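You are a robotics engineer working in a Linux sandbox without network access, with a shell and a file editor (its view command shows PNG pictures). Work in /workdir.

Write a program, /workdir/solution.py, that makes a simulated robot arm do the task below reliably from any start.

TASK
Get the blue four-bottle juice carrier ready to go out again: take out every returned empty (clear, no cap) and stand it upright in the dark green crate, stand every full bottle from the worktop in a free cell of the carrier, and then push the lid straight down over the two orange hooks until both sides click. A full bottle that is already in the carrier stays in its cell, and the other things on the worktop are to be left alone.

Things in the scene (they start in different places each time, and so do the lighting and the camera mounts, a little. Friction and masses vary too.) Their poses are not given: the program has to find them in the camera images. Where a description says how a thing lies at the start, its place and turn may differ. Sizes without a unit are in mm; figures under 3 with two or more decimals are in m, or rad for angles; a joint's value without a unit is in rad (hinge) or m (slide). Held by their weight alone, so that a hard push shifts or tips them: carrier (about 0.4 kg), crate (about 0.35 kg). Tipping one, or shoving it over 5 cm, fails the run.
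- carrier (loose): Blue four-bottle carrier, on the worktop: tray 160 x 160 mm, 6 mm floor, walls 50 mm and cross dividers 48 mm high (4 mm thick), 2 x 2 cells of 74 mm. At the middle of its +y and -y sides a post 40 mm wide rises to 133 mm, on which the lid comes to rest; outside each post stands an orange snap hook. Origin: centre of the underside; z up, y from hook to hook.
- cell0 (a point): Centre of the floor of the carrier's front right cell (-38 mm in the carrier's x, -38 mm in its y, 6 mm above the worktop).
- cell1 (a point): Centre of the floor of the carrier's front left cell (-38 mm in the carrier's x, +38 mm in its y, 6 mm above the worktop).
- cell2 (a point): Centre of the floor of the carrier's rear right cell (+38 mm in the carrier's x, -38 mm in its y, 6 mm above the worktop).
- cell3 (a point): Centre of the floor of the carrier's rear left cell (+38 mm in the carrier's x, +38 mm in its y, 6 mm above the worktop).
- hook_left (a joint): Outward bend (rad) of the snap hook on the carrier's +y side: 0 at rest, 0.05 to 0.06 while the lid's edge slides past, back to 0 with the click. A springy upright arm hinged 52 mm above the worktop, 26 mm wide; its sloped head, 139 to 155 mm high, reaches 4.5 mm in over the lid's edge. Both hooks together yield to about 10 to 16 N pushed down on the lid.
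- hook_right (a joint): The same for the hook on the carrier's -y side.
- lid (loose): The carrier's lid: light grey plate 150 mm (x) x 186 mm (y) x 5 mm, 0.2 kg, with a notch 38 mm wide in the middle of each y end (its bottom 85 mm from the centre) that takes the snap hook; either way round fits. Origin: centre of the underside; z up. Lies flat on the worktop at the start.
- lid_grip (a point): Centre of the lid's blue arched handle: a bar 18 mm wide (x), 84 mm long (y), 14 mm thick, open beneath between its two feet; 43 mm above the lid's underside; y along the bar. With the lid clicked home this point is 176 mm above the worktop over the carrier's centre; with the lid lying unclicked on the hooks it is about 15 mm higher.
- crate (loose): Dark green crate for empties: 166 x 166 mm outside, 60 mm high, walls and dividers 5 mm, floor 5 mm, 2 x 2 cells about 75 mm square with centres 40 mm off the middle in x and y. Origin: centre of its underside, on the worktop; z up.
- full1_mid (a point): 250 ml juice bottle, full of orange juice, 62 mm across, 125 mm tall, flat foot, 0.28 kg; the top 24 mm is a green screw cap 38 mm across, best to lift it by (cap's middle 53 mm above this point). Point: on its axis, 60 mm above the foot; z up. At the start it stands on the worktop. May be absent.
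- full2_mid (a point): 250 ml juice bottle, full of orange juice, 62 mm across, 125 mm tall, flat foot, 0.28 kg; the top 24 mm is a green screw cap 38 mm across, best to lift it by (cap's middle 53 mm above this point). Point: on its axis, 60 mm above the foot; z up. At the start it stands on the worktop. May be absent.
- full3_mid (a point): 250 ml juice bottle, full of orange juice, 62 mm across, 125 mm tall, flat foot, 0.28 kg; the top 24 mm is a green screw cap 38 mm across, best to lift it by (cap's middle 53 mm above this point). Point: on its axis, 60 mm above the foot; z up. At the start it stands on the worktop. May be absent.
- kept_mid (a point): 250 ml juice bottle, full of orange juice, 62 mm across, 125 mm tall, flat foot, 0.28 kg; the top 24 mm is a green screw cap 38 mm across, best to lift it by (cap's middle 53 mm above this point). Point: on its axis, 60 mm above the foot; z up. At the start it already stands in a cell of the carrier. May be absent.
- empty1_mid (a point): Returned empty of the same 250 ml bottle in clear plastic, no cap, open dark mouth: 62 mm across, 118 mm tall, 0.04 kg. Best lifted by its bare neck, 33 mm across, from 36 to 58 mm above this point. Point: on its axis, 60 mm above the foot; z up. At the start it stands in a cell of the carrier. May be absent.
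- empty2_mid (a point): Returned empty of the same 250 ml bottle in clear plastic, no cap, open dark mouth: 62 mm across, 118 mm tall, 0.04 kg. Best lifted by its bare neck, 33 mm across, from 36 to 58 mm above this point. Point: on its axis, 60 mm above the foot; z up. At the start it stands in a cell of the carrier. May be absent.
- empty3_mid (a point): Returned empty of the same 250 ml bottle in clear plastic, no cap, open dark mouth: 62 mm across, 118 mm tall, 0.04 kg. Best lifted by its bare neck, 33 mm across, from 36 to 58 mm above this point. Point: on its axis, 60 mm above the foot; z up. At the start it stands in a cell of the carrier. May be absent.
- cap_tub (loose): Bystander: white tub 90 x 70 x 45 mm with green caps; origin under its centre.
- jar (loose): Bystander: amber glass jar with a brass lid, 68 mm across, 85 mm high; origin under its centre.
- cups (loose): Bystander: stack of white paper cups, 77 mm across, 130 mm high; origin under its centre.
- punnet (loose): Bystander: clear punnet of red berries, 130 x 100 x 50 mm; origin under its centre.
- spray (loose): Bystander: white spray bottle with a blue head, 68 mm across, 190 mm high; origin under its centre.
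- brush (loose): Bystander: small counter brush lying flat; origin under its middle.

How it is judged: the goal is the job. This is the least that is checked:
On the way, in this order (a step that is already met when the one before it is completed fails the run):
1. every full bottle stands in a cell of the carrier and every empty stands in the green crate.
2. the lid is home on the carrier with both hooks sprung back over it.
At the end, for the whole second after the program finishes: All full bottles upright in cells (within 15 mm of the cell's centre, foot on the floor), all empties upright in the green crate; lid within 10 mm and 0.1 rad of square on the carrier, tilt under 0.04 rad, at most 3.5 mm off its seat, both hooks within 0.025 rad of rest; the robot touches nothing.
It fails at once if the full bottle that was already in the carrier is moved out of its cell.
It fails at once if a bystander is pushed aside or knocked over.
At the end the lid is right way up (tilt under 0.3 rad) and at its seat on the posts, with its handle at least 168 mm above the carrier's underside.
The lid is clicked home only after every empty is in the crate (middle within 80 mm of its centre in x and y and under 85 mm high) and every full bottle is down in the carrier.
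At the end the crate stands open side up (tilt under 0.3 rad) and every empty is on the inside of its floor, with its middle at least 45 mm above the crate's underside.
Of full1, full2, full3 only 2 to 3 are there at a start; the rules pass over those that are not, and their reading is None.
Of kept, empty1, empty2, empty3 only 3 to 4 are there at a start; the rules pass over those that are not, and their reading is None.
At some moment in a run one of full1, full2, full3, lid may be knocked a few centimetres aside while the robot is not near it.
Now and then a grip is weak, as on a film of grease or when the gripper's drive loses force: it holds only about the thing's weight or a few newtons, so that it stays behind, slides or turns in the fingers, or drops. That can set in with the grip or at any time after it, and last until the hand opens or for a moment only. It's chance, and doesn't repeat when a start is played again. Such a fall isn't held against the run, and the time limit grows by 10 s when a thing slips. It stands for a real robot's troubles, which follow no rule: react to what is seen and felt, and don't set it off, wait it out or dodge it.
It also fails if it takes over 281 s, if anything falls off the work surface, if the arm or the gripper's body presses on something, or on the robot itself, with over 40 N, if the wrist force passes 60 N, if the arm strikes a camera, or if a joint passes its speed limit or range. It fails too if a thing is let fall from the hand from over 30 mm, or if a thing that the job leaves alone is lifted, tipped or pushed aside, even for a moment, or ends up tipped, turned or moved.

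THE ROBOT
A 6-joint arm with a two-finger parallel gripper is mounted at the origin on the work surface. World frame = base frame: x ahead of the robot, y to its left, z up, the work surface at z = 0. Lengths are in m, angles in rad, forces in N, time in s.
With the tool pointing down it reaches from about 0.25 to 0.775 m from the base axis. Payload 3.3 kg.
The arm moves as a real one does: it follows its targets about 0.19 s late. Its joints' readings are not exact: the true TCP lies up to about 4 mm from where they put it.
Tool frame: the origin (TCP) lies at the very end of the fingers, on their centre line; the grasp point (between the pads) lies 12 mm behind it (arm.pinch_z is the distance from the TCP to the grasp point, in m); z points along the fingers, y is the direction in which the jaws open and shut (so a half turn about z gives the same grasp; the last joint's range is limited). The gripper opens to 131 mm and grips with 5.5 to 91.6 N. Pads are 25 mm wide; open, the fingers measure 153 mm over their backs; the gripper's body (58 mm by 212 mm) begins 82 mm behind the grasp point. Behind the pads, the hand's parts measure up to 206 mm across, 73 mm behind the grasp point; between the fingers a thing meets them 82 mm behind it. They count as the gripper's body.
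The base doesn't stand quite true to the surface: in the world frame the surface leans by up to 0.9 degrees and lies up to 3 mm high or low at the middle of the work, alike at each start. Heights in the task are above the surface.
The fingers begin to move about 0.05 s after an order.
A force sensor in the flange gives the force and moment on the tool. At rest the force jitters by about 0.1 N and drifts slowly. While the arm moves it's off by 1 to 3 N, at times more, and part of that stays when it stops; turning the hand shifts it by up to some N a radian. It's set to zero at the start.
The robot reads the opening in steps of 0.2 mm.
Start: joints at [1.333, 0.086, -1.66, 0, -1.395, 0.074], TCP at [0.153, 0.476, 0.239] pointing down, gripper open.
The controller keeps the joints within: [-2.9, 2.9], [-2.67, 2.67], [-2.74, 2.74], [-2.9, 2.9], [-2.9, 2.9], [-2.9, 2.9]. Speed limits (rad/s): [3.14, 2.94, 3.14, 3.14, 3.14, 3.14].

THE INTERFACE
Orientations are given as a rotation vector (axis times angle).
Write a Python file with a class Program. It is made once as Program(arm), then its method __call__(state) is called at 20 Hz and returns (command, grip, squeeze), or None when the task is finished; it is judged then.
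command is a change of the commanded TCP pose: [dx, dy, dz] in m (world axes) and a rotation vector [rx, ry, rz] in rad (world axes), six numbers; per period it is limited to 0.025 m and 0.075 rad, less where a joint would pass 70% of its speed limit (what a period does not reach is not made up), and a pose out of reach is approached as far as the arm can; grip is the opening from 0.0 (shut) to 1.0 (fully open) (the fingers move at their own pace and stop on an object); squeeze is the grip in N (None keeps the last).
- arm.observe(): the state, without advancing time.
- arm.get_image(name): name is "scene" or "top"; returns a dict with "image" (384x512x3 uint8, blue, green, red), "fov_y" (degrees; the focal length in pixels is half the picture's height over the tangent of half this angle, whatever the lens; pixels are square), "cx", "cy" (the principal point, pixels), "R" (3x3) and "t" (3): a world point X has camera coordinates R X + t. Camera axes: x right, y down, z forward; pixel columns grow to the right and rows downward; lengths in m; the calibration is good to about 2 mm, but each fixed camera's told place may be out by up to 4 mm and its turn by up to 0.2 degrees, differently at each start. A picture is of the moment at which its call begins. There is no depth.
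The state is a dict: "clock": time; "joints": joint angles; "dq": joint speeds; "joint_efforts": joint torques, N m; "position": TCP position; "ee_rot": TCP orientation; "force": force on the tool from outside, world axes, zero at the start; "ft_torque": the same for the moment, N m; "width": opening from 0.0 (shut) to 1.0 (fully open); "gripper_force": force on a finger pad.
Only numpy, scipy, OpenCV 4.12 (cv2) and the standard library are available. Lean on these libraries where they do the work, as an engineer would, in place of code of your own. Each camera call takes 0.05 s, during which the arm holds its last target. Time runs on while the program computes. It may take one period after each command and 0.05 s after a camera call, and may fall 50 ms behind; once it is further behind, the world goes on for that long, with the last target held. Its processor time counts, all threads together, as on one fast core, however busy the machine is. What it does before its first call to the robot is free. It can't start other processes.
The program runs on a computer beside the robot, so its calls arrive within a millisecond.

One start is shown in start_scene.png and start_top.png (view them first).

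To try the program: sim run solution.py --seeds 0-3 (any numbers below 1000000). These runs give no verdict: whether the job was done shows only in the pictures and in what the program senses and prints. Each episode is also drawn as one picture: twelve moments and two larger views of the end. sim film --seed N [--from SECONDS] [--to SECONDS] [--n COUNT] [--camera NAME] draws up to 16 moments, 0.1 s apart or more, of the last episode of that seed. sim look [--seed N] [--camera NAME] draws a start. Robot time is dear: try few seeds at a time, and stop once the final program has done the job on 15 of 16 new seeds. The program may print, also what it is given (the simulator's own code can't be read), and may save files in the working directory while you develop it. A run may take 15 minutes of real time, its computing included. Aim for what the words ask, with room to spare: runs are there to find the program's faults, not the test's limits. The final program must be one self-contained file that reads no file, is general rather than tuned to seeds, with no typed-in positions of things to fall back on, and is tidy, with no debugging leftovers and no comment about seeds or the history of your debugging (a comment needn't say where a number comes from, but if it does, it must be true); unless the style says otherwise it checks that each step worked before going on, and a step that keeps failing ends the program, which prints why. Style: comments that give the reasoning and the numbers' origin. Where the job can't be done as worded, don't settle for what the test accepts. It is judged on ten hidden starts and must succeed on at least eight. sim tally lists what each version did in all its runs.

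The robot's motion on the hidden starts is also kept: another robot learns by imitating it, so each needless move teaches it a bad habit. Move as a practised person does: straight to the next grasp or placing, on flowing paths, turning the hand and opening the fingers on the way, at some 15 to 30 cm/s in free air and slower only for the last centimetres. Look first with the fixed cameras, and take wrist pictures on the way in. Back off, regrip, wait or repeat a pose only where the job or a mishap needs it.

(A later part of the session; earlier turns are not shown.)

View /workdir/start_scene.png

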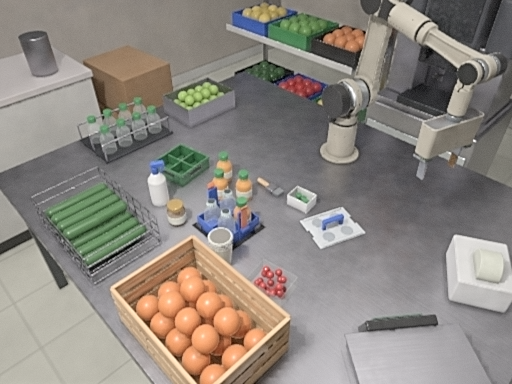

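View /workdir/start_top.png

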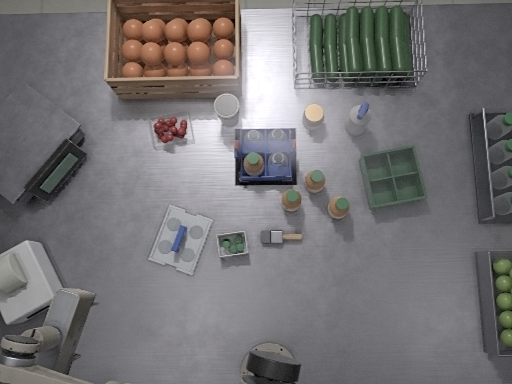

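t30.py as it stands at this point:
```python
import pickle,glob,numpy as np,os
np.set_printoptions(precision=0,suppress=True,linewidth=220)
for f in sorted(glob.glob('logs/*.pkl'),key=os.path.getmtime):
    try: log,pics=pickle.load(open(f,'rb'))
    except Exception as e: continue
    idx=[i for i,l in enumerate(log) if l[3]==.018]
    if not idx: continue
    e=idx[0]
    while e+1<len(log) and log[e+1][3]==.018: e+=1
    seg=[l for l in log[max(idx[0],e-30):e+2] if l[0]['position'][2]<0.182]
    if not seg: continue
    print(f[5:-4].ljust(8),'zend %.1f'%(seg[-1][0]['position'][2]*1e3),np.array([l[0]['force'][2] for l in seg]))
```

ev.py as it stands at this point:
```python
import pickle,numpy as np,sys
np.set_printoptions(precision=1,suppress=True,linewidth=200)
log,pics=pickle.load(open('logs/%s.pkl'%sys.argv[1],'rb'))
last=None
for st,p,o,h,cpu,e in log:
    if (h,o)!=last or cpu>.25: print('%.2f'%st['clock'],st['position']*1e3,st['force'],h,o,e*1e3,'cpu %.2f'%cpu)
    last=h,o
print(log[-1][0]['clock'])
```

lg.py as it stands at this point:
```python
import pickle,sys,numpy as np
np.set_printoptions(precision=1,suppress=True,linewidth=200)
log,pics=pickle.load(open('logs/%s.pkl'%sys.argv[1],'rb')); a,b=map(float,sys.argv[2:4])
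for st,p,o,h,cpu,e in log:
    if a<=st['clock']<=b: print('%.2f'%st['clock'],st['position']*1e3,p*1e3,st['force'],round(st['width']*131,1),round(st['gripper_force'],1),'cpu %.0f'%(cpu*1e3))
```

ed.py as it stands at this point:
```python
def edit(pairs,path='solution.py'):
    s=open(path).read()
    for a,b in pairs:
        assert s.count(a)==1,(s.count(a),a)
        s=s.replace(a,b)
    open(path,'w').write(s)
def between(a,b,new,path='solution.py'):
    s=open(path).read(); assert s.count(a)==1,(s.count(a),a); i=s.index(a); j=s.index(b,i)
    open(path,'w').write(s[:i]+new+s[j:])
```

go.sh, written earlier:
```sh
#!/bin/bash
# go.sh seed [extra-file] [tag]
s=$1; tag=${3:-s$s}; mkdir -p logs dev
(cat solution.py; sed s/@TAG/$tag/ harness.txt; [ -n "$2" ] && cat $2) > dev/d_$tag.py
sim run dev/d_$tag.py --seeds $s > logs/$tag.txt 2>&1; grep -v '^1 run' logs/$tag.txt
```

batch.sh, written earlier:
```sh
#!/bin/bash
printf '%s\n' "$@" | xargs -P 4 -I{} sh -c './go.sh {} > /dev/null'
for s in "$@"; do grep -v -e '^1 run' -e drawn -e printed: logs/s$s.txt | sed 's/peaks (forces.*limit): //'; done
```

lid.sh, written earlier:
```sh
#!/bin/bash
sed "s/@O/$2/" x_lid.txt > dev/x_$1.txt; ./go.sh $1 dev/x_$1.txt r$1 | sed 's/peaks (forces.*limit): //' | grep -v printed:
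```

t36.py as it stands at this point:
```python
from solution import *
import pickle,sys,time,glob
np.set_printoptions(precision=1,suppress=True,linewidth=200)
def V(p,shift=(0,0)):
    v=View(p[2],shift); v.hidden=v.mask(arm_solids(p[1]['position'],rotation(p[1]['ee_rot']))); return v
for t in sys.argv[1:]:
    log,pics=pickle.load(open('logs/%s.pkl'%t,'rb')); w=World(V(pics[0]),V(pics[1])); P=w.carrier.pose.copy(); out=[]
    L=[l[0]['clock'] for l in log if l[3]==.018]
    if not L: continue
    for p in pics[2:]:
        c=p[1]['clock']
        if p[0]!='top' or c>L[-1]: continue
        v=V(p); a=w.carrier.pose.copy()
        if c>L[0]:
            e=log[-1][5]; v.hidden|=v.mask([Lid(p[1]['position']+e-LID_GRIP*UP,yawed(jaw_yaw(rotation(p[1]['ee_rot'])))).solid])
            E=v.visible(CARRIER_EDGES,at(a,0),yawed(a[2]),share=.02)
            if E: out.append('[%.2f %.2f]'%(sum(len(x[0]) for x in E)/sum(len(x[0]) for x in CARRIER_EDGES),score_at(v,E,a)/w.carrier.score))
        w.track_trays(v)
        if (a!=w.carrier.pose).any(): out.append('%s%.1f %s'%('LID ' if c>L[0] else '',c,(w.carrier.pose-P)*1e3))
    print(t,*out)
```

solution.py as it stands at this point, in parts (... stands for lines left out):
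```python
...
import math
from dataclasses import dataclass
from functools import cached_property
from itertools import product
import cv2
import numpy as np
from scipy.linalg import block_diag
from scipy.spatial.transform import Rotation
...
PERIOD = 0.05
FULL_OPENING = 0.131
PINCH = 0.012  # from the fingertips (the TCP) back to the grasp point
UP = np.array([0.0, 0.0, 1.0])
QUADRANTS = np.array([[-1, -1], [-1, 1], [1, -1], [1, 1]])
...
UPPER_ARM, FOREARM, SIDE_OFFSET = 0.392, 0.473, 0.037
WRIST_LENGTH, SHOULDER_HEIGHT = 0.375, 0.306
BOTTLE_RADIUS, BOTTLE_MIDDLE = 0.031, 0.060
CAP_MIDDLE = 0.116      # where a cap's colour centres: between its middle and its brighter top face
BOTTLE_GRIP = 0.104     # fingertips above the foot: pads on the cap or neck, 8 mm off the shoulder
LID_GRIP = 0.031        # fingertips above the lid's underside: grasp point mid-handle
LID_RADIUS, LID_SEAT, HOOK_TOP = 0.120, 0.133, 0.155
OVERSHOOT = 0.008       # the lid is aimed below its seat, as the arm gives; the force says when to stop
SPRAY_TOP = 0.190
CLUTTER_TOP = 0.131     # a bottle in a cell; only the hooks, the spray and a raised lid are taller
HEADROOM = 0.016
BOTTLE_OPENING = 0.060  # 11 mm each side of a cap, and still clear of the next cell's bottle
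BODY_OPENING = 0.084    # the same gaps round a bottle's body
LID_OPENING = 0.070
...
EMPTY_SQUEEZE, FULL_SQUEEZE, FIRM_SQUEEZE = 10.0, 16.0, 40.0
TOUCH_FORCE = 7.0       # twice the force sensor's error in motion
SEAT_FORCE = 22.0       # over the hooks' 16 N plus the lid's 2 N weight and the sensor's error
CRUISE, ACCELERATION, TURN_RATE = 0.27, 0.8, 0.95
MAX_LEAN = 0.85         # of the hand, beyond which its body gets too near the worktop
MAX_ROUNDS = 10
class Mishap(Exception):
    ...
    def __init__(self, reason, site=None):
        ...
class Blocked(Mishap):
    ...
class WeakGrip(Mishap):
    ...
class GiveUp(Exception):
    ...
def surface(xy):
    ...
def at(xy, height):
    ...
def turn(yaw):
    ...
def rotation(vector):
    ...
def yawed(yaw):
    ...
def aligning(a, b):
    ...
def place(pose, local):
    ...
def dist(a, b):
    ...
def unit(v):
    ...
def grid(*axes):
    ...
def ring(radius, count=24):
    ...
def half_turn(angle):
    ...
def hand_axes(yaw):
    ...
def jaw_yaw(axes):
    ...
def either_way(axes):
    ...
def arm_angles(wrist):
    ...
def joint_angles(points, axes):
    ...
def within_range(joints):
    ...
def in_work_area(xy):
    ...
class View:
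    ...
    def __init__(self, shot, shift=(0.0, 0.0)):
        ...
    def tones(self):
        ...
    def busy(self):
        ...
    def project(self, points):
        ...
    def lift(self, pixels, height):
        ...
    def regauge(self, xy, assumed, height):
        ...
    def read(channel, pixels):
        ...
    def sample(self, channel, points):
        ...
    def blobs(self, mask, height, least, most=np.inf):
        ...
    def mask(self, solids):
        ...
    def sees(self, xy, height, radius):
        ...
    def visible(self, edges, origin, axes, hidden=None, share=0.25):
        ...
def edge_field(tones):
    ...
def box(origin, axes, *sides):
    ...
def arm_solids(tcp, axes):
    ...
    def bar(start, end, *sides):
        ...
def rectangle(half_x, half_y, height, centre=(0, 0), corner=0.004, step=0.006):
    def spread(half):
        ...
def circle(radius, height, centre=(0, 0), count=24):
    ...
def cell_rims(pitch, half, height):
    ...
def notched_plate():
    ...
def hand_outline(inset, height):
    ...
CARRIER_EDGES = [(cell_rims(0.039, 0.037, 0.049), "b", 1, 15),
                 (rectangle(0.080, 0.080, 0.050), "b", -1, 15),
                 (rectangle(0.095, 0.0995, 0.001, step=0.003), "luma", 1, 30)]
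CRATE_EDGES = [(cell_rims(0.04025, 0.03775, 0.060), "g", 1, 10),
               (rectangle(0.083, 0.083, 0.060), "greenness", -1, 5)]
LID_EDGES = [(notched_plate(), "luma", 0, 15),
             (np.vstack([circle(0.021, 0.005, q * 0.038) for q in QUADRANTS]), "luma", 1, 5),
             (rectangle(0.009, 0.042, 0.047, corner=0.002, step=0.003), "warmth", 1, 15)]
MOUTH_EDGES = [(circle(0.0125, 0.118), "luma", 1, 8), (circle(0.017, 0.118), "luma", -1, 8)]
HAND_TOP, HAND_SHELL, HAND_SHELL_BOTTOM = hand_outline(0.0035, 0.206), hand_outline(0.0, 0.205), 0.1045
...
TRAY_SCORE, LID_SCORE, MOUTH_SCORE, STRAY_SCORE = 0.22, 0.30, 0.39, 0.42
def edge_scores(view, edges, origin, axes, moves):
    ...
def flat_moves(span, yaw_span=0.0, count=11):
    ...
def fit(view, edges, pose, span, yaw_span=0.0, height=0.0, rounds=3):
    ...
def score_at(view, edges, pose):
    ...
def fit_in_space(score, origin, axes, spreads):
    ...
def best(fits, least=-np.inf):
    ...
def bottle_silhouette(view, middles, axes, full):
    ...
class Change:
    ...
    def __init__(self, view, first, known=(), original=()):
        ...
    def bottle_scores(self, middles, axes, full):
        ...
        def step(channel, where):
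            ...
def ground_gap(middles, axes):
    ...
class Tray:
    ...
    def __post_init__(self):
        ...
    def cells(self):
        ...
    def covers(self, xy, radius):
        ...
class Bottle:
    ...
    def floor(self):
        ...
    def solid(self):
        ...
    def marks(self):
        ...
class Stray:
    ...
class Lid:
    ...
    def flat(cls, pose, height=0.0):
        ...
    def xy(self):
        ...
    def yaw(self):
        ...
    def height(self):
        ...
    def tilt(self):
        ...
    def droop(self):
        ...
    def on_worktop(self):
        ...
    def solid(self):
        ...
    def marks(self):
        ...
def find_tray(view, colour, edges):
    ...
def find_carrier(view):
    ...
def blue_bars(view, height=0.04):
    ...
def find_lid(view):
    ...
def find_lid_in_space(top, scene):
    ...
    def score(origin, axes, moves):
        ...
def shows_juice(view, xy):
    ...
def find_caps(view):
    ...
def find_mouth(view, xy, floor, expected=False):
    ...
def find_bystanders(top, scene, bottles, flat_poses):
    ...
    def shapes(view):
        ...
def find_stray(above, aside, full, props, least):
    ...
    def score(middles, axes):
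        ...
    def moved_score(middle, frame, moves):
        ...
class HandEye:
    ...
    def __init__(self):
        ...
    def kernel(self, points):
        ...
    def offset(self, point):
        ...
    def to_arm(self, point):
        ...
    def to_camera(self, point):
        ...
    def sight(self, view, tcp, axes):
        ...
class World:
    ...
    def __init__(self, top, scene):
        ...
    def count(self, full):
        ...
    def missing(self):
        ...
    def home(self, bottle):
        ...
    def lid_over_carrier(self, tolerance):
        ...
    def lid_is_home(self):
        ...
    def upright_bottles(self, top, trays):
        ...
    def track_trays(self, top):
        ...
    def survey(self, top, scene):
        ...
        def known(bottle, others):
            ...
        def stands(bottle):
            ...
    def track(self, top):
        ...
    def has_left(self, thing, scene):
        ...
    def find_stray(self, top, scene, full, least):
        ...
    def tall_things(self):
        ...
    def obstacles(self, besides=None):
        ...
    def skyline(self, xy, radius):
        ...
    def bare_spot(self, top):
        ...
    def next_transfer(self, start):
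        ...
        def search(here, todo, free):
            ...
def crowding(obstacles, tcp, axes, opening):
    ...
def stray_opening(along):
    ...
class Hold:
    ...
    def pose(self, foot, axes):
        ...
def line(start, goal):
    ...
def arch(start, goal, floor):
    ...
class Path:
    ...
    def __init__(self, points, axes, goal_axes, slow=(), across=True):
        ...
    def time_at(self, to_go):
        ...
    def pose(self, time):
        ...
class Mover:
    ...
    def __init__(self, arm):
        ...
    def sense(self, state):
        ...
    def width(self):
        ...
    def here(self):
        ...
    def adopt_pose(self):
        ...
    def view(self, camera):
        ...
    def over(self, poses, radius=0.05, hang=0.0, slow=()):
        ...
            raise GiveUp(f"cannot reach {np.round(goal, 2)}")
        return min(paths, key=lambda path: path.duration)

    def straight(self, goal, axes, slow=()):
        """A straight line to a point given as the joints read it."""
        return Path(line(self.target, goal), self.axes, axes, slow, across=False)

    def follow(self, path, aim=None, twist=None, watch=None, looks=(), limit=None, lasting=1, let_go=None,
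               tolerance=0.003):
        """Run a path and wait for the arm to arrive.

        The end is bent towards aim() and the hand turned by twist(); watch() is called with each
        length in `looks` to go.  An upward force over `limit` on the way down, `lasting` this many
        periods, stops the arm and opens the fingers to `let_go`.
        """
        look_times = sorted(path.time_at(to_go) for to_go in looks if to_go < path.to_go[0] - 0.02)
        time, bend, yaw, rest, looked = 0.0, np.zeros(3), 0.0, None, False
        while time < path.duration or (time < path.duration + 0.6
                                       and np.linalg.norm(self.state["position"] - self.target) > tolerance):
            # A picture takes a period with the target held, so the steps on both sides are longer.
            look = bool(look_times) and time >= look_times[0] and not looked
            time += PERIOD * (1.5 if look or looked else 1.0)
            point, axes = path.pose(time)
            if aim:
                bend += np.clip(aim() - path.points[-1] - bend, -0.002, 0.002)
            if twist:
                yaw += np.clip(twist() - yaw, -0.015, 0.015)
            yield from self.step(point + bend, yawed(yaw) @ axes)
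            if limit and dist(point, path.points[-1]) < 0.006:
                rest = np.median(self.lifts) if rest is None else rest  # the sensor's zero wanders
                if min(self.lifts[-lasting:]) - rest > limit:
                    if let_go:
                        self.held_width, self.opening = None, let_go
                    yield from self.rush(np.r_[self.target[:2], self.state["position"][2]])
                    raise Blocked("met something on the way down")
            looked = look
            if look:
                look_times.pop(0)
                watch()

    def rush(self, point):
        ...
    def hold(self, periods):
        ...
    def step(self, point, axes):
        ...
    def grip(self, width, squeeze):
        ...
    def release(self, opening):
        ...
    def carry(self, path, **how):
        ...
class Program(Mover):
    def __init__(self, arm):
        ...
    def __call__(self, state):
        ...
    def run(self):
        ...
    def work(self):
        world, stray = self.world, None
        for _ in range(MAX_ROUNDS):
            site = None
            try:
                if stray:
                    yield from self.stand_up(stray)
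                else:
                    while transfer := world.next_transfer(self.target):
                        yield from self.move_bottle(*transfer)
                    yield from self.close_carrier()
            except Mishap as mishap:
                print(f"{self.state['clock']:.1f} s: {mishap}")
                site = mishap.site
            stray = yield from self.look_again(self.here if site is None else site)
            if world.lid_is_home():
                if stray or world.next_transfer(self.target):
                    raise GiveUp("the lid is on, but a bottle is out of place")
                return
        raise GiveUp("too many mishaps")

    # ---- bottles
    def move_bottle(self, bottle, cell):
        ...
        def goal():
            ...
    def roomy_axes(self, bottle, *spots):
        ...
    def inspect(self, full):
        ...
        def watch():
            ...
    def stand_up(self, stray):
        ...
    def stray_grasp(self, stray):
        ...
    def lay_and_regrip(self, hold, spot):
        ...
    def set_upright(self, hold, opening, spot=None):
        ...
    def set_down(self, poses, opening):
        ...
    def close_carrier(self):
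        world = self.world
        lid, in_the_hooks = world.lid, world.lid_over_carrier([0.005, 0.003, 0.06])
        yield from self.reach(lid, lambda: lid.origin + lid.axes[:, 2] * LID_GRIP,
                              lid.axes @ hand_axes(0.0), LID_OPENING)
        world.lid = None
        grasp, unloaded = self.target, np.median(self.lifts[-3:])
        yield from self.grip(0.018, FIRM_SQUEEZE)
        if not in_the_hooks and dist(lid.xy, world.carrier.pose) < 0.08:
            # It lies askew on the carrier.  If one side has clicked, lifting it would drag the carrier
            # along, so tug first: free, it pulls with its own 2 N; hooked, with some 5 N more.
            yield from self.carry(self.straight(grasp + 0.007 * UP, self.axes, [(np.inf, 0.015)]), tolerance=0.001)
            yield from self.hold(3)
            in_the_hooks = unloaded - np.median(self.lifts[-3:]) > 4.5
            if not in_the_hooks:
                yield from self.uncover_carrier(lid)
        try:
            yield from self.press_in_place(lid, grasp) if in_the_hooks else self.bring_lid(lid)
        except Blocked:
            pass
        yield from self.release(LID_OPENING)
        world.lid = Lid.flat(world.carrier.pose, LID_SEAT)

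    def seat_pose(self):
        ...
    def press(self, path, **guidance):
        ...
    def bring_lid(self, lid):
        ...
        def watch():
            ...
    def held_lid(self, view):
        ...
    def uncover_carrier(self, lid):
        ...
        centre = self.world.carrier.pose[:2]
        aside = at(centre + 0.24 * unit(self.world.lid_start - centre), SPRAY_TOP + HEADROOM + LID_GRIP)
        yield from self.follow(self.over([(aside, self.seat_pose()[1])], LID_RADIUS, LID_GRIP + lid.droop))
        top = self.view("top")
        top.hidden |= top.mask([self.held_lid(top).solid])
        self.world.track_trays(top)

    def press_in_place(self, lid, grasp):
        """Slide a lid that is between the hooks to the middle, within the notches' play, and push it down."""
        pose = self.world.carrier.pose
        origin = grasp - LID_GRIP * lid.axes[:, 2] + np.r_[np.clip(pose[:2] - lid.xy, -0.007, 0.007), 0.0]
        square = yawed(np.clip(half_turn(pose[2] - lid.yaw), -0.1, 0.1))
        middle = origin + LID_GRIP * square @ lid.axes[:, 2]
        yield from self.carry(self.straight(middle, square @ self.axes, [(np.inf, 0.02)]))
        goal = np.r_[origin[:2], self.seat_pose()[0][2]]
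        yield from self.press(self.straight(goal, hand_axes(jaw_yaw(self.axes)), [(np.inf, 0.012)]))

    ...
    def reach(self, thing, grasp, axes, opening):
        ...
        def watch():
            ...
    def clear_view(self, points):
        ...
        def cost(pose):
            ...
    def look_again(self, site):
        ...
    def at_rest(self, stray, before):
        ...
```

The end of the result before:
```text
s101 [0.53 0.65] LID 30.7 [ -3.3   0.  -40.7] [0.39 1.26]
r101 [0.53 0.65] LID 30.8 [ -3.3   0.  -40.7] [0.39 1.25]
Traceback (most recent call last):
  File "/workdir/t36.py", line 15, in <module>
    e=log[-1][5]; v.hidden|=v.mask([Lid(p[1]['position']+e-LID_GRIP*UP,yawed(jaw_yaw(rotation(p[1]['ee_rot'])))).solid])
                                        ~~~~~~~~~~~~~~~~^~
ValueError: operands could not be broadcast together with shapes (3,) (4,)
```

```bash
cd /workdir && sed -i 's/e=log\[-1\]\[5\];/e=np.r_[log[-1][5][:2],0];/' t36.py && python3 t36.py s0 s3 s6 s7 s16 s17 s18 s19 s20 s21 s22 r0 r1 r2 r3 r4 r7 r9 r10 r12 r19
```

```text
s0 [0.54 0.88] [0.35 1.06]
s3 [0.51 0.85] [0.38 0.96]
s6 23.3 [-0.3  4.   3.7] 24.4 [0.  3.6 0. ] [0.19 0.77] [0.06 1.29]
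s7 32.7 [-8.  -3.6 -8.9] [1.00 0.92] [0.66 0.93] [0.34 0.91]
s16 [0.51 1.07] [0.40 1.17]
s17 [0.22 1.12] [0.06 1.38]
s18 10.6 [ -5.7  -8.3 -40.7] 12.1 [ -5.7  -8.3 -49.6] [1.00 1.10] [0.11 1.28] [0.09 1.87]
s19 [0.29 0.70] [0.06 1.70]
s20 [0.16 1.01] [0.09 1.11]
s21 [0.25 1.25] [0.07 1.49]
s22 [0.31 1.01] [0.07 1.08]
r0 52.3 [ -7.2   0.8 -44.4] [0.54 0.89] [0.36 1.03]
r1 65.8 [ -1.2  -1.4 -24.4] [0.52 1.08] [0.38 1.33]
r2 13.7 [ -9.7  -2.7 118.5] 17.8 [-13.2 -26.8 120. ] [0.49 0.86] [0.34 0.92]
r3 13.2 [-3.6  2.8  4.4] [0.51 0.77] [0.35 0.91]
r4 [0.46 1.05] [0.39 1.28]
r7 13.7 [-0.8 -4.4 40. ] 33.0 [-8.8 -8.8 31.1] [0.54 0.93] [0.36 0.89]
r9 [0.19 1.25] [0.06 2.04]
r10 21.6 [ 5.6 -2.  35.6] 31.8 [ 3.  -1.  58.9] [0.70 1.08] [0.40 1.19]
r12 16.5 [ 14.    1.3 133.3] 22.1 [ 12.    1.3 115.6] [0.43 1.07] [0.37 1.28]
r19 26.0 [-5.6  2.8 40. ] [0.27 0.85] [0.06 1.74]
```

```bash
cd /workdir && cat > x_mis.txt <<'EOF'
World.next_transfer=lambda *a:None
_sv=World.survey; _k=[0]
def _s(w,*a):
    _sv(w,*a); _k[0]+=1
    print('  lid',((w.lid.xy-w.carrier.pose[:2])@turn(w.carrier.pose[2])*1e3).round(1),'h %.1f'%(w.lid.height*1e3),w.lid.axes[2,:2].round(3),(w.carrier.pose-w.carrier.first_pose).round(4))
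World.survey=_s
_lo=World.lid_over_carrier
World.lid_over_carrier=lambda w,t: _k[0]!=1 and _lo(w,t)
EOF
(./batch.sh 101 102 > o1 & ./lid.sh 13 "[0,0.007]" > o2 & ./go.sh 14 x_mis.txt r14 > o3; wait); cat o1 o2 o3; python3 t30.py | tail -4
```

```text
seed 101: ran (35.72 s, 0.22 s of it while the program computed)
  {'wrist_N': 28.75, 'joint_speed': 0.2}
    done: the bottles are exchanged and the lid is seen to be home
    lid [0.7 0.9] h 132.9 tilt 0.011 yaw 0.005 stock {True: 3, False: 2} eye [1.7 0.  0. ] 23
seed 102: ran (43.98 s, 0.38 s of it while the program computed)
  {'wrist_N': 28.47, 'joint_speed': 0.23}
    36.1 s: the grip has gone weak
    done: the bottles are exchanged and the lid is seen to be home
    lid [0.3 1.4] h 132.6 tilt 0.023 yaw 0.003 stock {True: 3, False: 3} eye [4.  4.3 0. ] 26
seed 13: ran (20.66 s, 0.56 s of it while the program computed)
  {'wrist_N': 32.29, 'joint_speed': 0.34}
      lid [ 1.2 12.2] h 142.9 [ 0.053 -0.131] yaw 0.028
      lid [1.2 2.4] h 132.7 [0.019 0.006] yaw 0.001
    done: the bottles are exchanged and the lid is seen to be home
    lid [1.2 2.4] h 132.7 tilt 0.020 yaw 0.001 stock {True: 3, False: 3} eye [4.6 2.6 0. ] 16
seed 13 drawn, picture: /workdir/pics/film_134_13.png
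seed 14: ran (20.35 s, 0.6 s of it while the program computed)
  peaks (forces smoothed over 0.04 s; joint_speed as a share of its limit): {'wrist_N': 29.23, 'joint_speed': 0.33}
  printed:
      lid [-0.2 -0.2] h 133.5 [ 0.031 -0.007] [0. 0. 0.]
      lid [ 0.1 -0.3] h 133.3 [ 0.025 -0.007] [0. 0. 0.]
    done: the bottles are exchanged and the lid is seen to be home
    lid [ 0.1 -0.3] h 133.3 tilt 0.026 yaw 0.001 stock {True: 4, False: 3} eye [1.3 2.7 0. ] 20
seed 14 drawn, picture: /workdir/pics/film_136_14.png
r13      zend 175.1 [ 7.  7.  7.  7.  9. 25. 31.]
r14      zend 164.4 [ 1.  2.  4.  4.  6.  0.  0.  0.  0. -2. -3. 12. 13. 14. 18. 23. 27.]
s101     zend 164.2 [ 0.  1.  3.  4.  6.  5. -1. -1. -1. -1. -1. -0. 14. 16. 17. 23. 26.]
s102     zend 33.3 [4. 4. 2.]
```

```bash
cd /workdir && python3 ev.py r14; python3 lg.py r14 12.3 15.6 | cut -c1-80; python3 ev.py r13; python3 lg.py r13 11.2 13.4 | cut -c1-80
```

View /workdir/pics/film_134_13.png

```text
0.00 [153.3 475.7 238.1] [0. 0. 0.] None 0.07 [-2.5  3.8  0. ] cpu 0.48
5.66 [ 399.  -447.6   31.2] [-0.5  1.7 -1.6] None 0.0 [-1.   3.3  0. ] cpu 0.00
6.06 [ 399.  -447.8   29.6] [0.3 1.3 4.7] 0.018 0.0 [-1.1  3.2  0. ] cpu 0.01
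10.96 [568.6  89.2 164.4] [-8.4  2.3 26.6] None 0.07 [0.7 2.3 0. ] cpu 0.00
12.56 [519.9 173.9 220.9] [ 1.1  1.4 -0.6] None 0.07 [0.4 2.7 0. ] cpu 0.43
14.13 [568.   89.1 167. ] [ 0.7  1.7 -0.8] None 0.0 [0.8 2.7 0. ] cpu 0.00
14.53 [568.3  88.7 165.6] [-0.8  2.3  4.2] 0.018 0.0 [1.1 2.7 0. ] cpu 0.00
17.03 [568.8  88.7 165.5] [-3.2  2.2 16.8] None 0.07 [1.1 2.7 0. ] cpu 0.00
18.63 [519.6 173.6 220.8] [ 0.9  1.6 -0.5] None 0.07 [1.3 2.7 0. ] cpu 0.49
18.6333
12.31 [524.9 168.  224.9] [519.6 174.9 220. ] [-0.3  2.6  0.1] 70.0 0.0 cpu 0
12.36 [522.3 170.6 223.7] [519.6 174.9 220. ] [0.1 2.2 0.7] 70.0 0.0 cpu 0
12.41 [520.7 172.1 222.5] [519.6 174.9 220. ] [-0.5  1.  -0.3] 70.0 0.0 cpu 0
12.46 [520.2 173.1 221.7] [519.6 174.9 220. ] [ 0.6  1.7 -0.3] 70.0 0.0 cpu 0
12.51 [520.  173.6 221.2] [519.6 174.9 220. ] [ 0.9  1.4 -0.4] 70.0 0.0 cpu 0
12.56 [519.9 173.9 220.9] [519.7 174.7 220.2] [ 1.1  1.4 -0.6] 70.0 0.0 cpu 428
12.88 [519.8 174.7 220.6] [520.  174.2 220.8] [0.6 1.8 0. ] 70.0 0.0 cpu 0
12.93 [519.7 174.8 220.6] [520.9 172.5 221.7] [0.3 1.8 0.2] 70.0 0.0 cpu 0
12.98 [519.7 174.8 220.6] [522.8 169.1 222.4] [0.2 1.9 0.4] 70.0 0.0 cpu 0
13.03 [519.7 174.8 220.6] [525.7 164.  223.1] [0.3 1.8 0.2] 70.0 0.0 cpu 0
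13.08 [519.8 174.7 220.6] [529.6 157.1 223.6] [-0.   3.  -0.2] 70.0 0.0 cpu 0
13.13 [520.2 173.8 220.7] [534.5 148.4 223.9] [-0.3  3.  -0.8] 70.0 0.0 cpu 0
13.18 [521.9 171.2 221.7] [540.2 138.3 224.1] [-0.   4.1 -0.1] 70.0 0.0 cpu 0
13.23 [524.6 166.6 223.5] [546.2 127.6 224. ] [ 0.   3.5 -0.5] 70.0 0.0 cpu 0
13.28 [528.4 160.3 225.2] [552.1 117.2 222.4] [-1.3  2.3  1.2] 70.0 0.0 cpu 0
13.33 [533.2 152.5 226.1] [557.3 108.1 218.8] [-0.5  0.9 -0.7] 70.0 0.0 cpu 0
13.38 [538.6 143.7 226.3] [561.4 100.7 213.3] [-1.1  2.1 -0.3] 70.0 0.0 cpu 1
13.43 [544.2 134.4 225.6] [564.5  95.2 206.1] [ 0.2 -0.7  0.5] 70.0 0.0 cpu 0
13.48 [549.8 125.1 223.9] [566.5  91.7 198.2] [-0.4  0.9 -0.7] 70.0 0.0 cpu 1
13.53 [554.7 116.3 220.7] [567.6  89.8 190.9] [0.4 0.8 0.9] 70.0 0.0 cpu 2
13.58 [557.7 108.3 216.1] [568.1  88.8 184.8] [ 0.9 -0.3  0.8] 70.0 0.0 cpu 0
13.63 [560.6 102.  210.2] [568.3  88.4 179.7] [-0.4  0.7  0.3] 70.0 0.0 cpu 1
13.68 [564.5  97.6 204.4] [568.4  88.3 175.2] [1.1 0.1 0.1] 70.0 0.0 cpu 0
13.73 [567.1  94.6 198.3] [568.4  88.3 171. ] [ 0.7  0.5 -0.1] 70.0 0.0 cpu 0
13.78 [568.2  92.5 192. ] [568.4  88.3 167.8] [ 0.4  1.3 -0.7] 70.0 0.0 cpu 1
13.83 [568.3  91.1 185.9] [568.4  88.3 165.2] [ 1.   0.  -1.6] 70.0 0.0 cpu 0
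13.88 [568.2  90.3 180.4] [568.   88.3 164.6] [ 0.1  0.5 -0. ] 70.0 0.0 cpu 34
13.98 [568.   89.5 172.1] [568.   88.3 164.6] [ 0.7  1.8 -1. ] 70.0 0.0 cpu 0
14.03 [567.9  89.3 169.5] [568.   88.3 164.6] [ 1.1  1.8 -1.4] 70.0 0.0 cpu 0
14.08 [567.9  89.2 167.9] [568.   88.3 164.6] [ 0.9  1.7 -0.9] 70.0 0.0 cpu 0
14.13 [568.   89.1 167. ] [568.   88.3 164.6] [ 0.7  1.7 -0.8] 70.0 0.0 cpu 0
14.18 [568.1  89.  166.5] [568.   88.3 164.6] [ 0.2  1.8 -0.4] 70.0 0.0 cpu 30
14.28 [568.3  88.9 166.1] [568.   88.3 164.6] [ 0.1  2.1 -0.5] 55.6 0.0 cpu 1
14.33 [568.3  88.9 165.9] [568.   88.3 164.6] [ 0.7  1.8 -0.3] 44.7 0.0 cpu 0
14.38 [568.2  88.8 165.7] [568.   88.3 164.6] [ 0.8  1.9 -0.6] 33.3 0.0 cpu 0
14.43 [568.2  88.7 165.6] [568.   88.3 164.6] [ 0.7  1.7 -0.6] 21.6 0.0 cpu 0
14.48 [568.3  88.7 165.6] [568.   88.3 164.6] [-0.9  2.4  5.5] 17.7 40.0 cpu 0
14.53 [568.3  88.7 165.6] [568.   88.3 164.7] [-0.8  2.3  4.2] 17.7 40.0 cpu 1
14.58 [568.3  88.7 165.5] [568.   88.3 164.9] [-0.8  2.3  4.4] 17.7 40.0 cpu 0
14.63 [568.3  88.7 165.6] [568.   88.3 165.2] [-0.7  2.1  4.2] 17.7 40.0 cpu 0
14.68 [568.3  88.7 165.6] [568.   88.3 165.7] [-0.5  2.4  4.5] 17.7 40.0 cpu 0
14.73 [568.3  88.7 165.6] [568.   88.3 166.4] [-0.8  2.4  4.4] 17.7 40.0 cpu 0
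14.78 [568.3  88.7 165.5] [568.   88.3 167.1] [-0.6  2.2  4.3] 17.7 40.0 cpu 0
14.83 [568.3  88.7 165.6] [568.   88.3 167.9] [-0.7  2.3  4.4] 17.7 40.0 cpu 0
14.88 [568.3  88.7 165.5] [568.   88.3 168.6] [-0.6  2.2  4.6] 17.7 40.0 cpu 0
14.93 [568.3  88.7 165.6] [568.   88.3 169.4] [-0.7  2.2  4.5] 17.7 40.0 cpu 1
14.98 [568.3  88.7 165.6] [568.   88.3 170.1] [-0.5  2.1  4.4] 17.7 40.0 cpu 0
15.03 [568.3  88.7 165.5] [568.   88.3 170.7] [-0.7  2.3  4.3] 17.7 40.0 cpu 0
15.08 [568.2  88.7 165.6] [568.   88.3 171.1] [2.3 2.1 2.6] 17.7 40.0 cpu 0
15.13 [567.7  88.6 165.7] [568.   88.3 171.4] [ 1.7  1.6 -1.6] 17.7 40.0 cpu 0
15.18 [566.7  88.4 165.9] [568.   88.3 171.6] [-0.1  1.2 -3. ] 17.7 40.0 cpu 0
15.23 [566.4  88.3 166.4] [568.   88.3 171.6] [-0.5  1.7 -2.7] 17.7 40.0 cpu 0
15.28 [566.6  88.4 167.1] [568.   88.3 171.6] [ 0.2  1.3 -6.3] 17.7 40.0 cpu 0
15.33 [566.8  88.4 167.4] [568.   88.3 171.6] [ 1.2  1.6 -8.5] 17.7 40.0 cpu 0
15.38 [566.8  88.4 167.7] [568.   88.3 171.6] [ 0.5  1.3 -9.6] 17.7 40.0 cpu 0
15.43 [566.8  88.4 168.1] [568.   88.3 171.6] [ 0.3  1.4 -9.9] 17.7 40.0 cpu 0
15.48 [566.8  88.4 168.8] [568.   88.3 171.6] [  0.1   1.  -10.2] 17.7 40.0 cpu 
15.53 [567.   88.3 169.4] [568.   88.3 171.6] [  0.8   1.2 -10.5] 17.7 40.0 cpu 
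15.58 [567.2  88.4 170. ] [568.   88.3 171.6] [  0.6   1.2 -10.7] 17.7 40.0 cpu 
0.00 [153.3 475.7 238.1] [0. 0. 0.] None 0.07 [2.1 2.7 0. ] cpu 0.43
3.41 [542.7 420.1  35.4] [ 3.5  2.8 -0. ] None 0.0 [3.3 3.2 0. ] cpu 0.00
3.81 [542.8 420.   33.8] [3.  2.9 3. ] 0.018 0.0 [4.3 2.7 0. ] cpu 0.01
7.76 [597.  100.2 175.1] [-5.7 -3.1 30.7] None 0.07 [4.6 2.4 0. ] cpu 0.00
9.31 [546.2 185.7 220.8] [ 0.2 -0.8 -0. ] None 0.07 [4.6 2.4 0. ] cpu 0.38
10.90 [598.9  99.5 176.6] [ 1.4 -0.5 -0. ] None 0.0 [4.6 2.4 0. ] cpu 0.00
11.30 [599.5  98.8 174.8] [0.8 0.1 2.4] 0.018 0.0 [4.6 2.4 0. ] cpu 0.00
17.30 [595.9  91.4 163.6] [-7.4  1.  25.5] None 0.07 [4.7 2.6 0. ] cpu 0.00
18.90 [545.7 177.1 220.8] [ 1.1 -0.1  1.1] None 0.07 [4.6 2.6 0. ] cpu 0.59
18.9
11.20 [599.4  98.9 174.9] [599.1  98.5 173.8] [ 1.  -0.5  0.4] 21.6 0.0 cpu 1
11.25 [599.5  98.8 174.8] [599.1  98.5 173.8] [ 0.7 -0.4  2.1] 17.7 40.0 cpu 0
11.30 [599.5  98.8 174.8] [599.1  98.5 173.9] [0.8 0.1 2.4] 17.7 40.0 cpu 0
11.35 [599.5  98.8 174.7] [599.1  98.5 174.1] [0.8 0.2 2.5] 17.7 40.0 cpu 0
11.40 [599.5  98.8 174.7] [599.1  98.5 174.4] [0.9 0.3 2.6] 17.7 40.0 cpu 0
11.45 [599.5  98.8 174.7] [599.1  98.5 175. ] [0.8 0.2 2.8] 17.7 40.0 cpu 0
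11.50 [599.5  98.8 174.7] [599.1  98.5 175.6] [0.8 0.3 2.7] 17.7 40.0 cpu 0
11.55 [599.5  98.8 174.7] [599.1  98.5 176.3] [0.6 0.2 2.8] 17.7 40.0 cpu 1
11.60 [599.5  98.8 174.7] [599.1  98.5 177.1] [0.8 0.3 2.9] 17.7 40.0 cpu 0
11.65 [599.5  98.8 174.7] [599.1  98.5 177.8] [0.7 0.3 2.8] 17.7 40.0 cpu 1
11.70 [599.5  98.8 174.7] [599.1  98.5 178.6] [0.8 0.3 2.8] 17.7 40.0 cpu 0
11.75 [599.5  98.8 174.7] [599.1  98.5 179.3] [0.8 0.3 2.7] 17.7 40.0 cpu 0
11.80 [599.2  98.7 174.7] [599.1  98.5 179.9] [ 1.7 -0.5  2.7] 17.7 40.0 cpu 1
11.85 [598.5  98.6 174.8] [599.1  98.5 180.3] [ 1.7 -0.7  0.2] 17.7 40.0 cpu 0
11.90 [597.9  98.5 175.2] [599.1  98.5 180.6] [ 1.2 -1.  -1.4] 17.7 40.0 cpu 0
11.95 [597.8  98.5 175.7] [599.1  98.5 180.8] [ 1.6 -1.  -1.4] 17.7 40.0 cpu 1
12.00 [598.   98.5 176.4] [599.1  98.5 180.8] [ 1.4 -0.9 -2.1] 17.7 40.0 cpu 0
12.05 [598.3  98.6 177.1] [599.1  98.5 180.8] [ 1.3 -1.6 -2. ] 17.7 40.0 cpu 0
12.10 [598.5  98.6 177.6] [599.1  98.5 180.8] [ 1.3 -1.1 -2.2] 17.7 40.0 cpu 1
12.15 [598.6  98.7 178.2] [599.1  98.5 180.8] [ 0.5 -0.9 -2. ] 17.7 40.0 cpu 0
12.20 [598.8  98.7 178.7] [599.1  98.5 180.8] [ 0.9 -0.6 -1.4] 17.7 40.0 cpu 0
12.25 [598.8  98.7 179.3] [599.1  98.5 180.8] [ 0.7 -0.4 -1.6] 17.7 40.0 cpu 0
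12.30 [598.9  98.7 179.9] [599.1  98.5 180.8] [ 0.7 -0.9 -1. ] 17.7 40.0 cpu 0
12.35 [599.   98.7 180.3] [599.1  98.5 180.8] [ 0.7 -0.2 -1.7] 17.7 40.0 cpu 1
12.40 [599.1  98.7 180.6] [599.1  98.5 180.8] [ 0.6 -0.3 -1.1] 17.7 40.0 cpu 0
12.45 [599.1  98.7 180.8] [599.1  98.5 180.8] [ 0.2 -0.1 -1.5] 17.7 40.0 cpu 0
12.50 [599.2  98.7 180.9] [599.1  98.5 181.1] [ 0.7 -0.2 -1.4] 17.7 40.0 cpu 0
12.55 [599.2  98.7 181. ] [599.1  98.5 182. ] [ 0.4 -0.3 -1.5] 17.7 40.0 cpu 1
12.60 [599.2  98.7 181.1] [599.1  98.5 184.2] [ 0.7 -0.2 -1.8] 17.7 40.0 cpu 0
12.65 [599.1  98.7 181.2] [599.1  98.5 188.1] [ 1.1 -0.6 -1.7] 17.7 40.0 cpu 0
12.70 [599.1  98.7 181.7] [599.1  98.5 194.1] [ 0.8 -0.5 -2.1] 17.7 40.0 cpu 0
12.75 [598.9  98.7 182.7] [599.1  98.6 202. ] [ 0.3 -0.  -2.6] 17.7 40.0 cpu 0
12.80 [598.7  98.8 184.9] [598.9 100.  211. ] [ 0.8 -0.3 -2.1] 17.7 40.0 cpu 0
12.85 [598.6  98.8 188.4] [598.2 103.6 220.1] [ 1.1 -0.1 -1.9] 17.7 40.0 cpu 1
12.90 [598.6  98.9 193.6] [597.1 109.5 228.3] [ 0.6 -0.7 -2.6] 17.7 40.0 cpu 0
12.95 [598.7  99.  200.4] [595.5 117.8 235.2] [ 0.8  0.4 -1.5] 17.7 40.0 cpu 0
13.00 [599.  100.  208.3] [593.5 128.1 240.5] [ 2.3 -2.2 -2. ] 17.7 40.0 cpu 0
13.05 [598.9 102.7 216.5] [591.3 140.  244.2] [ 1.  -3.9 -0.4] 17.7 40.0 cpu 0
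13.10 [598.5 107.7 224.4] [588.9 152.8 246.5] [ 1.4 -4.9 -0.4] 17.7 40.0 cpu 1
13.15 [597.4 115.  231.4] [586.5 165.7 247.6] [ 0.8 -3.1 -1.2] 17.7 40.0 cpu 0
13.20 [595.9 124.2 237.1] [584.  178.7 247.9] [ 0.5 -3.   0.3] 17.7 40.0 cpu 0
13.25 [593.9 134.8 241.6] [581.6 191.5 247.9] [ 0.8 -1.8  0.8] 17.7 40.0 cpu 0
13.30 [591.8 146.2 244.8] [579.2 204.4 247.9] [ 1.3 -0.9 -0.1] 17.7 40.0 cpu 1
13.35 [589.5 158.2 247. ] [576.7 217.2 247.9] [-0.  -1.4 -0.4] 17.7 40.0 cpu 0
13.40 [587.  170.6 248.3] [574.3 230.  247.9] [ 1.2 -2.2 -1.6] 17.7 40.0 cpu 0
```

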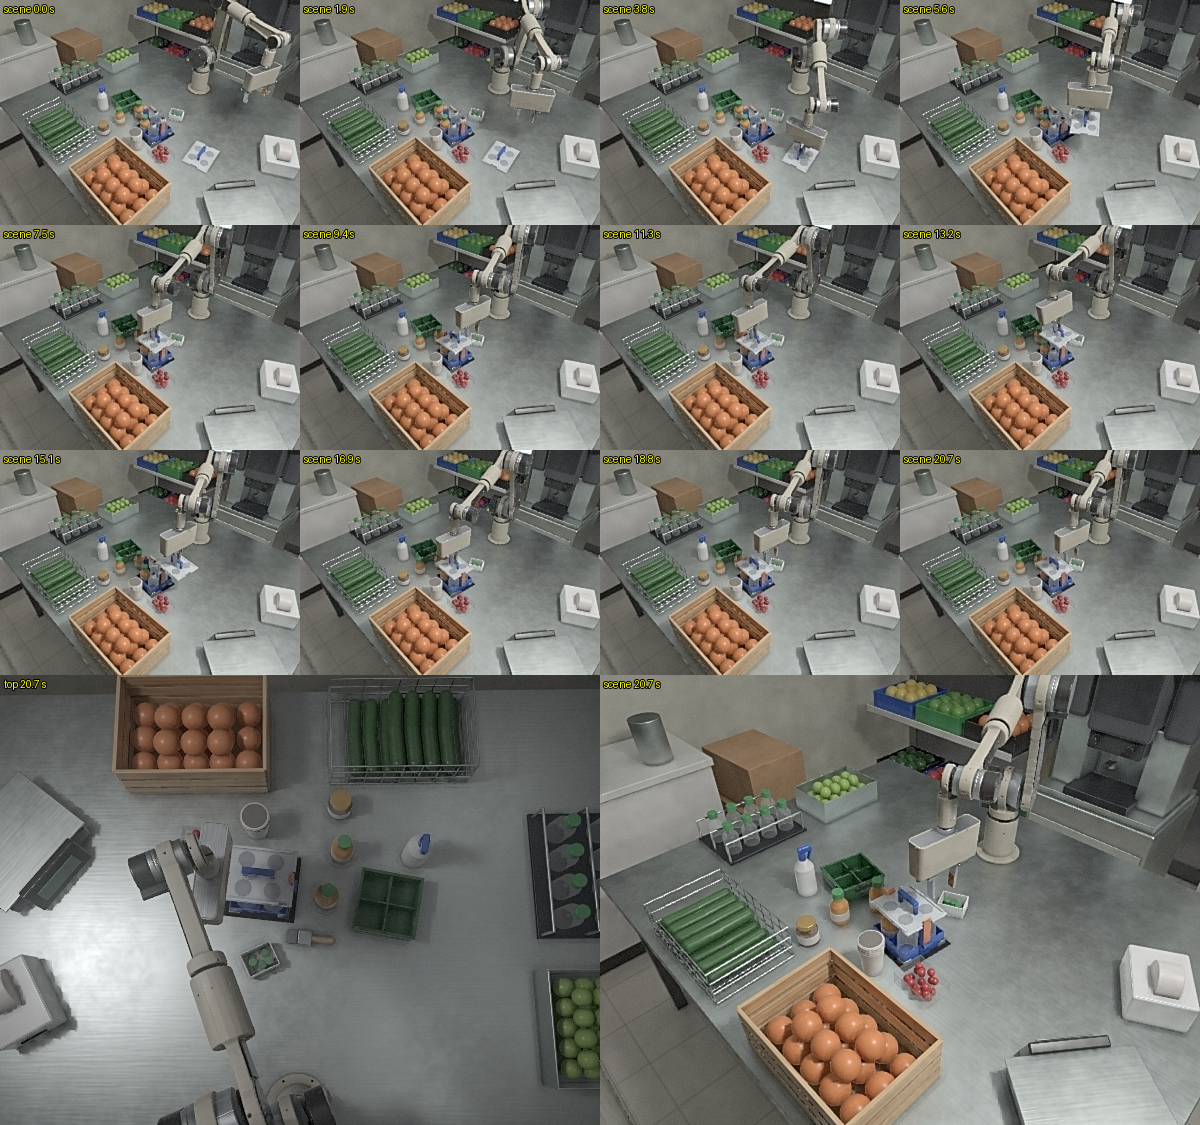

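```bash
cd /workdir && cat > e103.py <<'EOF'
from ed import *
edit([
("""limit=None, lasting=1, let_go=None,
               tolerance=0.003):""","""limit=None, rest=None, lasting=1,
               let_go=None, tolerance=0.003):"""),
("""An upward force over `limit` on the way down, `lasting` this many
        periods, stops the arm and opens the fingers to `let_go`.
""","""An upward force `limit` above the `rest` reading on the way down,
        `lasting` this many periods, stops the arm and opens the fingers to `let_go`.
"""),
("time, bend, yaw, rest, looked = 0.0, np.zeros(3), 0.0, None, False","time, bend, yaw, looked = 0.0, np.zeros(3), 0.0, False"),
("self.press_in_place(lid, grasp) if","self.press_in_place(lid, grasp, unloaded) if"),
("def press_in_place(self, lid, grasp):","def press_in_place(self, lid, grasp, unloaded):"),
("hand_axes(jaw_yaw(self.axes)), [(np.inf, 0.012)]))","hand_axes(jaw_yaw(self.axes)), [(np.inf, 0.012)]), rest=unloaded)"),
("""            site = None
            try:
                if stray:
                    yield from self.stand_up(stray)
                else:
""","""            site, reason = None, None
            try:
                if stray:
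                    yield from self.stand_up(stray)
                else:
"""),
("""                    yield from self.close_carrier()
            except Mishap as mishap:
                print(f"{self.state['clock']:.1f} s: {mishap}")
                site = mishap.site
""","""                    yield from self.close_carrier()
                    reason = "the lid did not go home"  # unless the look says it did
            except Mishap as mishap:
                site, reason = mishap.site, str(mishap)
"""),
("""                return
        raise GiveUp("too many mishaps")
""","""                return
            if reason:
                print(f"{self.state['clock']:.1f} s: {reason}")
        raise GiveUp(f"{MAX_ROUNDS} tries were not enough, for the reasons above")
"""),
])
edit([("""            except Mishap as mishap:
                site, reason = mishap.site, str(mishap)
""","""            except Mishap as mishap:
                print(f"{self.state['clock']:.1f} s: {mishap}")
                site = mishap.site
"""),
("""                    reason = "the lid did not go home"  # unless the look says it did
""","""                    pressed = True
"""),
("site, reason = None, None","site, pressed = None, False"),
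("""            if reason:
                print(f"{self.state['clock']:.1f} s: {reason}")
""","""            if pressed:
                print(f"{self.state['clock']:.1f} s: the lid did not go home")
"""),
])
EOF
python3 e103.py; awk 'length>120{print FNR": "$0}' solution.py; grep -n "def work" -A28 solution.py; sim run solution.py --seeds 300-303
```

```text
1316:    def work(self):
1317-        world, stray = self.world, None
1318-        for _ in range(MAX_ROUNDS):
1319-            site, pressed = None, False
1320-            try:
1321-                if stray:
1322-                    yield from self.stand_up(stray)
1323-                else:
1324-                    while transfer := world.next_transfer(self.target):
1325-                        yield from self.move_bottle(*transfer)
1326-                    yield from self.close_carrier()
1327-                    pressed = True
1328-            except Mishap as mishap:
1329-                print(f"{self.state['clock']:.1f} s: {mishap}")
1330-                site = mishap.site
1331-            stray = yield from self.look_again(self.here if site is None else site)
1332-            if world.lid_is_home():
1333-                if stray or world.next_transfer(self.target):
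1334-                    raise GiveUp("the lid is on, but a bottle is out of place")
1335-                return
1336-            if pressed:
1337-                print(f"{self.state['clock']:.1f} s: the lid did not go home")
1338-        raise GiveUp(f"{MAX_ROUNDS} tries were not enough, for the reasons above")
1339-
1340-    # ---- bottles
1341-
1342-    def move_bottle(self, bottle, cell):
1343-        world = self.world
1344-        tray = world.home(bottle)
seed 300: ran (40.78 s, 0.38 s of it while the program computed)
  peaks (forces smoothed over 0.04 s; joint_speed as a share of its limit): {'wrist_N': 28.08, 'joint_speed': 0.23}
  printed:
    done: the bottles are exchanged and the lid is seen to be home
seed 301: ran (48.27 s, 0.32 s of it while the program computed)
  peaks (forces smoothed over 0.04 s; joint_speed as a share of its limit): {'wrist_N': 29.07, 'joint_speed': 0.26}
  printed:
    done: the bottles are exchanged and the lid is seen to be home
seed 302: ran (44.78 s, 0.43 s of it while the program computed)
  peaks (forces smoothed over 0.04 s; joint_speed as a share of its limit): {'wrist_N': 26.55, 'joint_speed': 0.27}
  printed:
    done: the bottles are exchanged and the lid is seen to be home
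seed 303: ran (51.65 s, 0.4 s of it while the program computed)
  peaks (forces smoothed over 0.04 s; joint_speed as a share of its limit): {'wrist_N': 28.65, 'joint_speed': 0.35}
  printed:
    28.0 s: the grip has gone weak
    done: the bottles are exchanged and the lid is seen to be home
seed 300 drawn, picture: /workdir/pics/film_141_300.png
seed 301 drawn, picture: /workdir/pics/film_141_301.png
seed 302 drawn, picture: /workdir/pics/film_141_302.png
seed 303 drawn, picture: /workdir/pics/film_141_303.png
4 run
```

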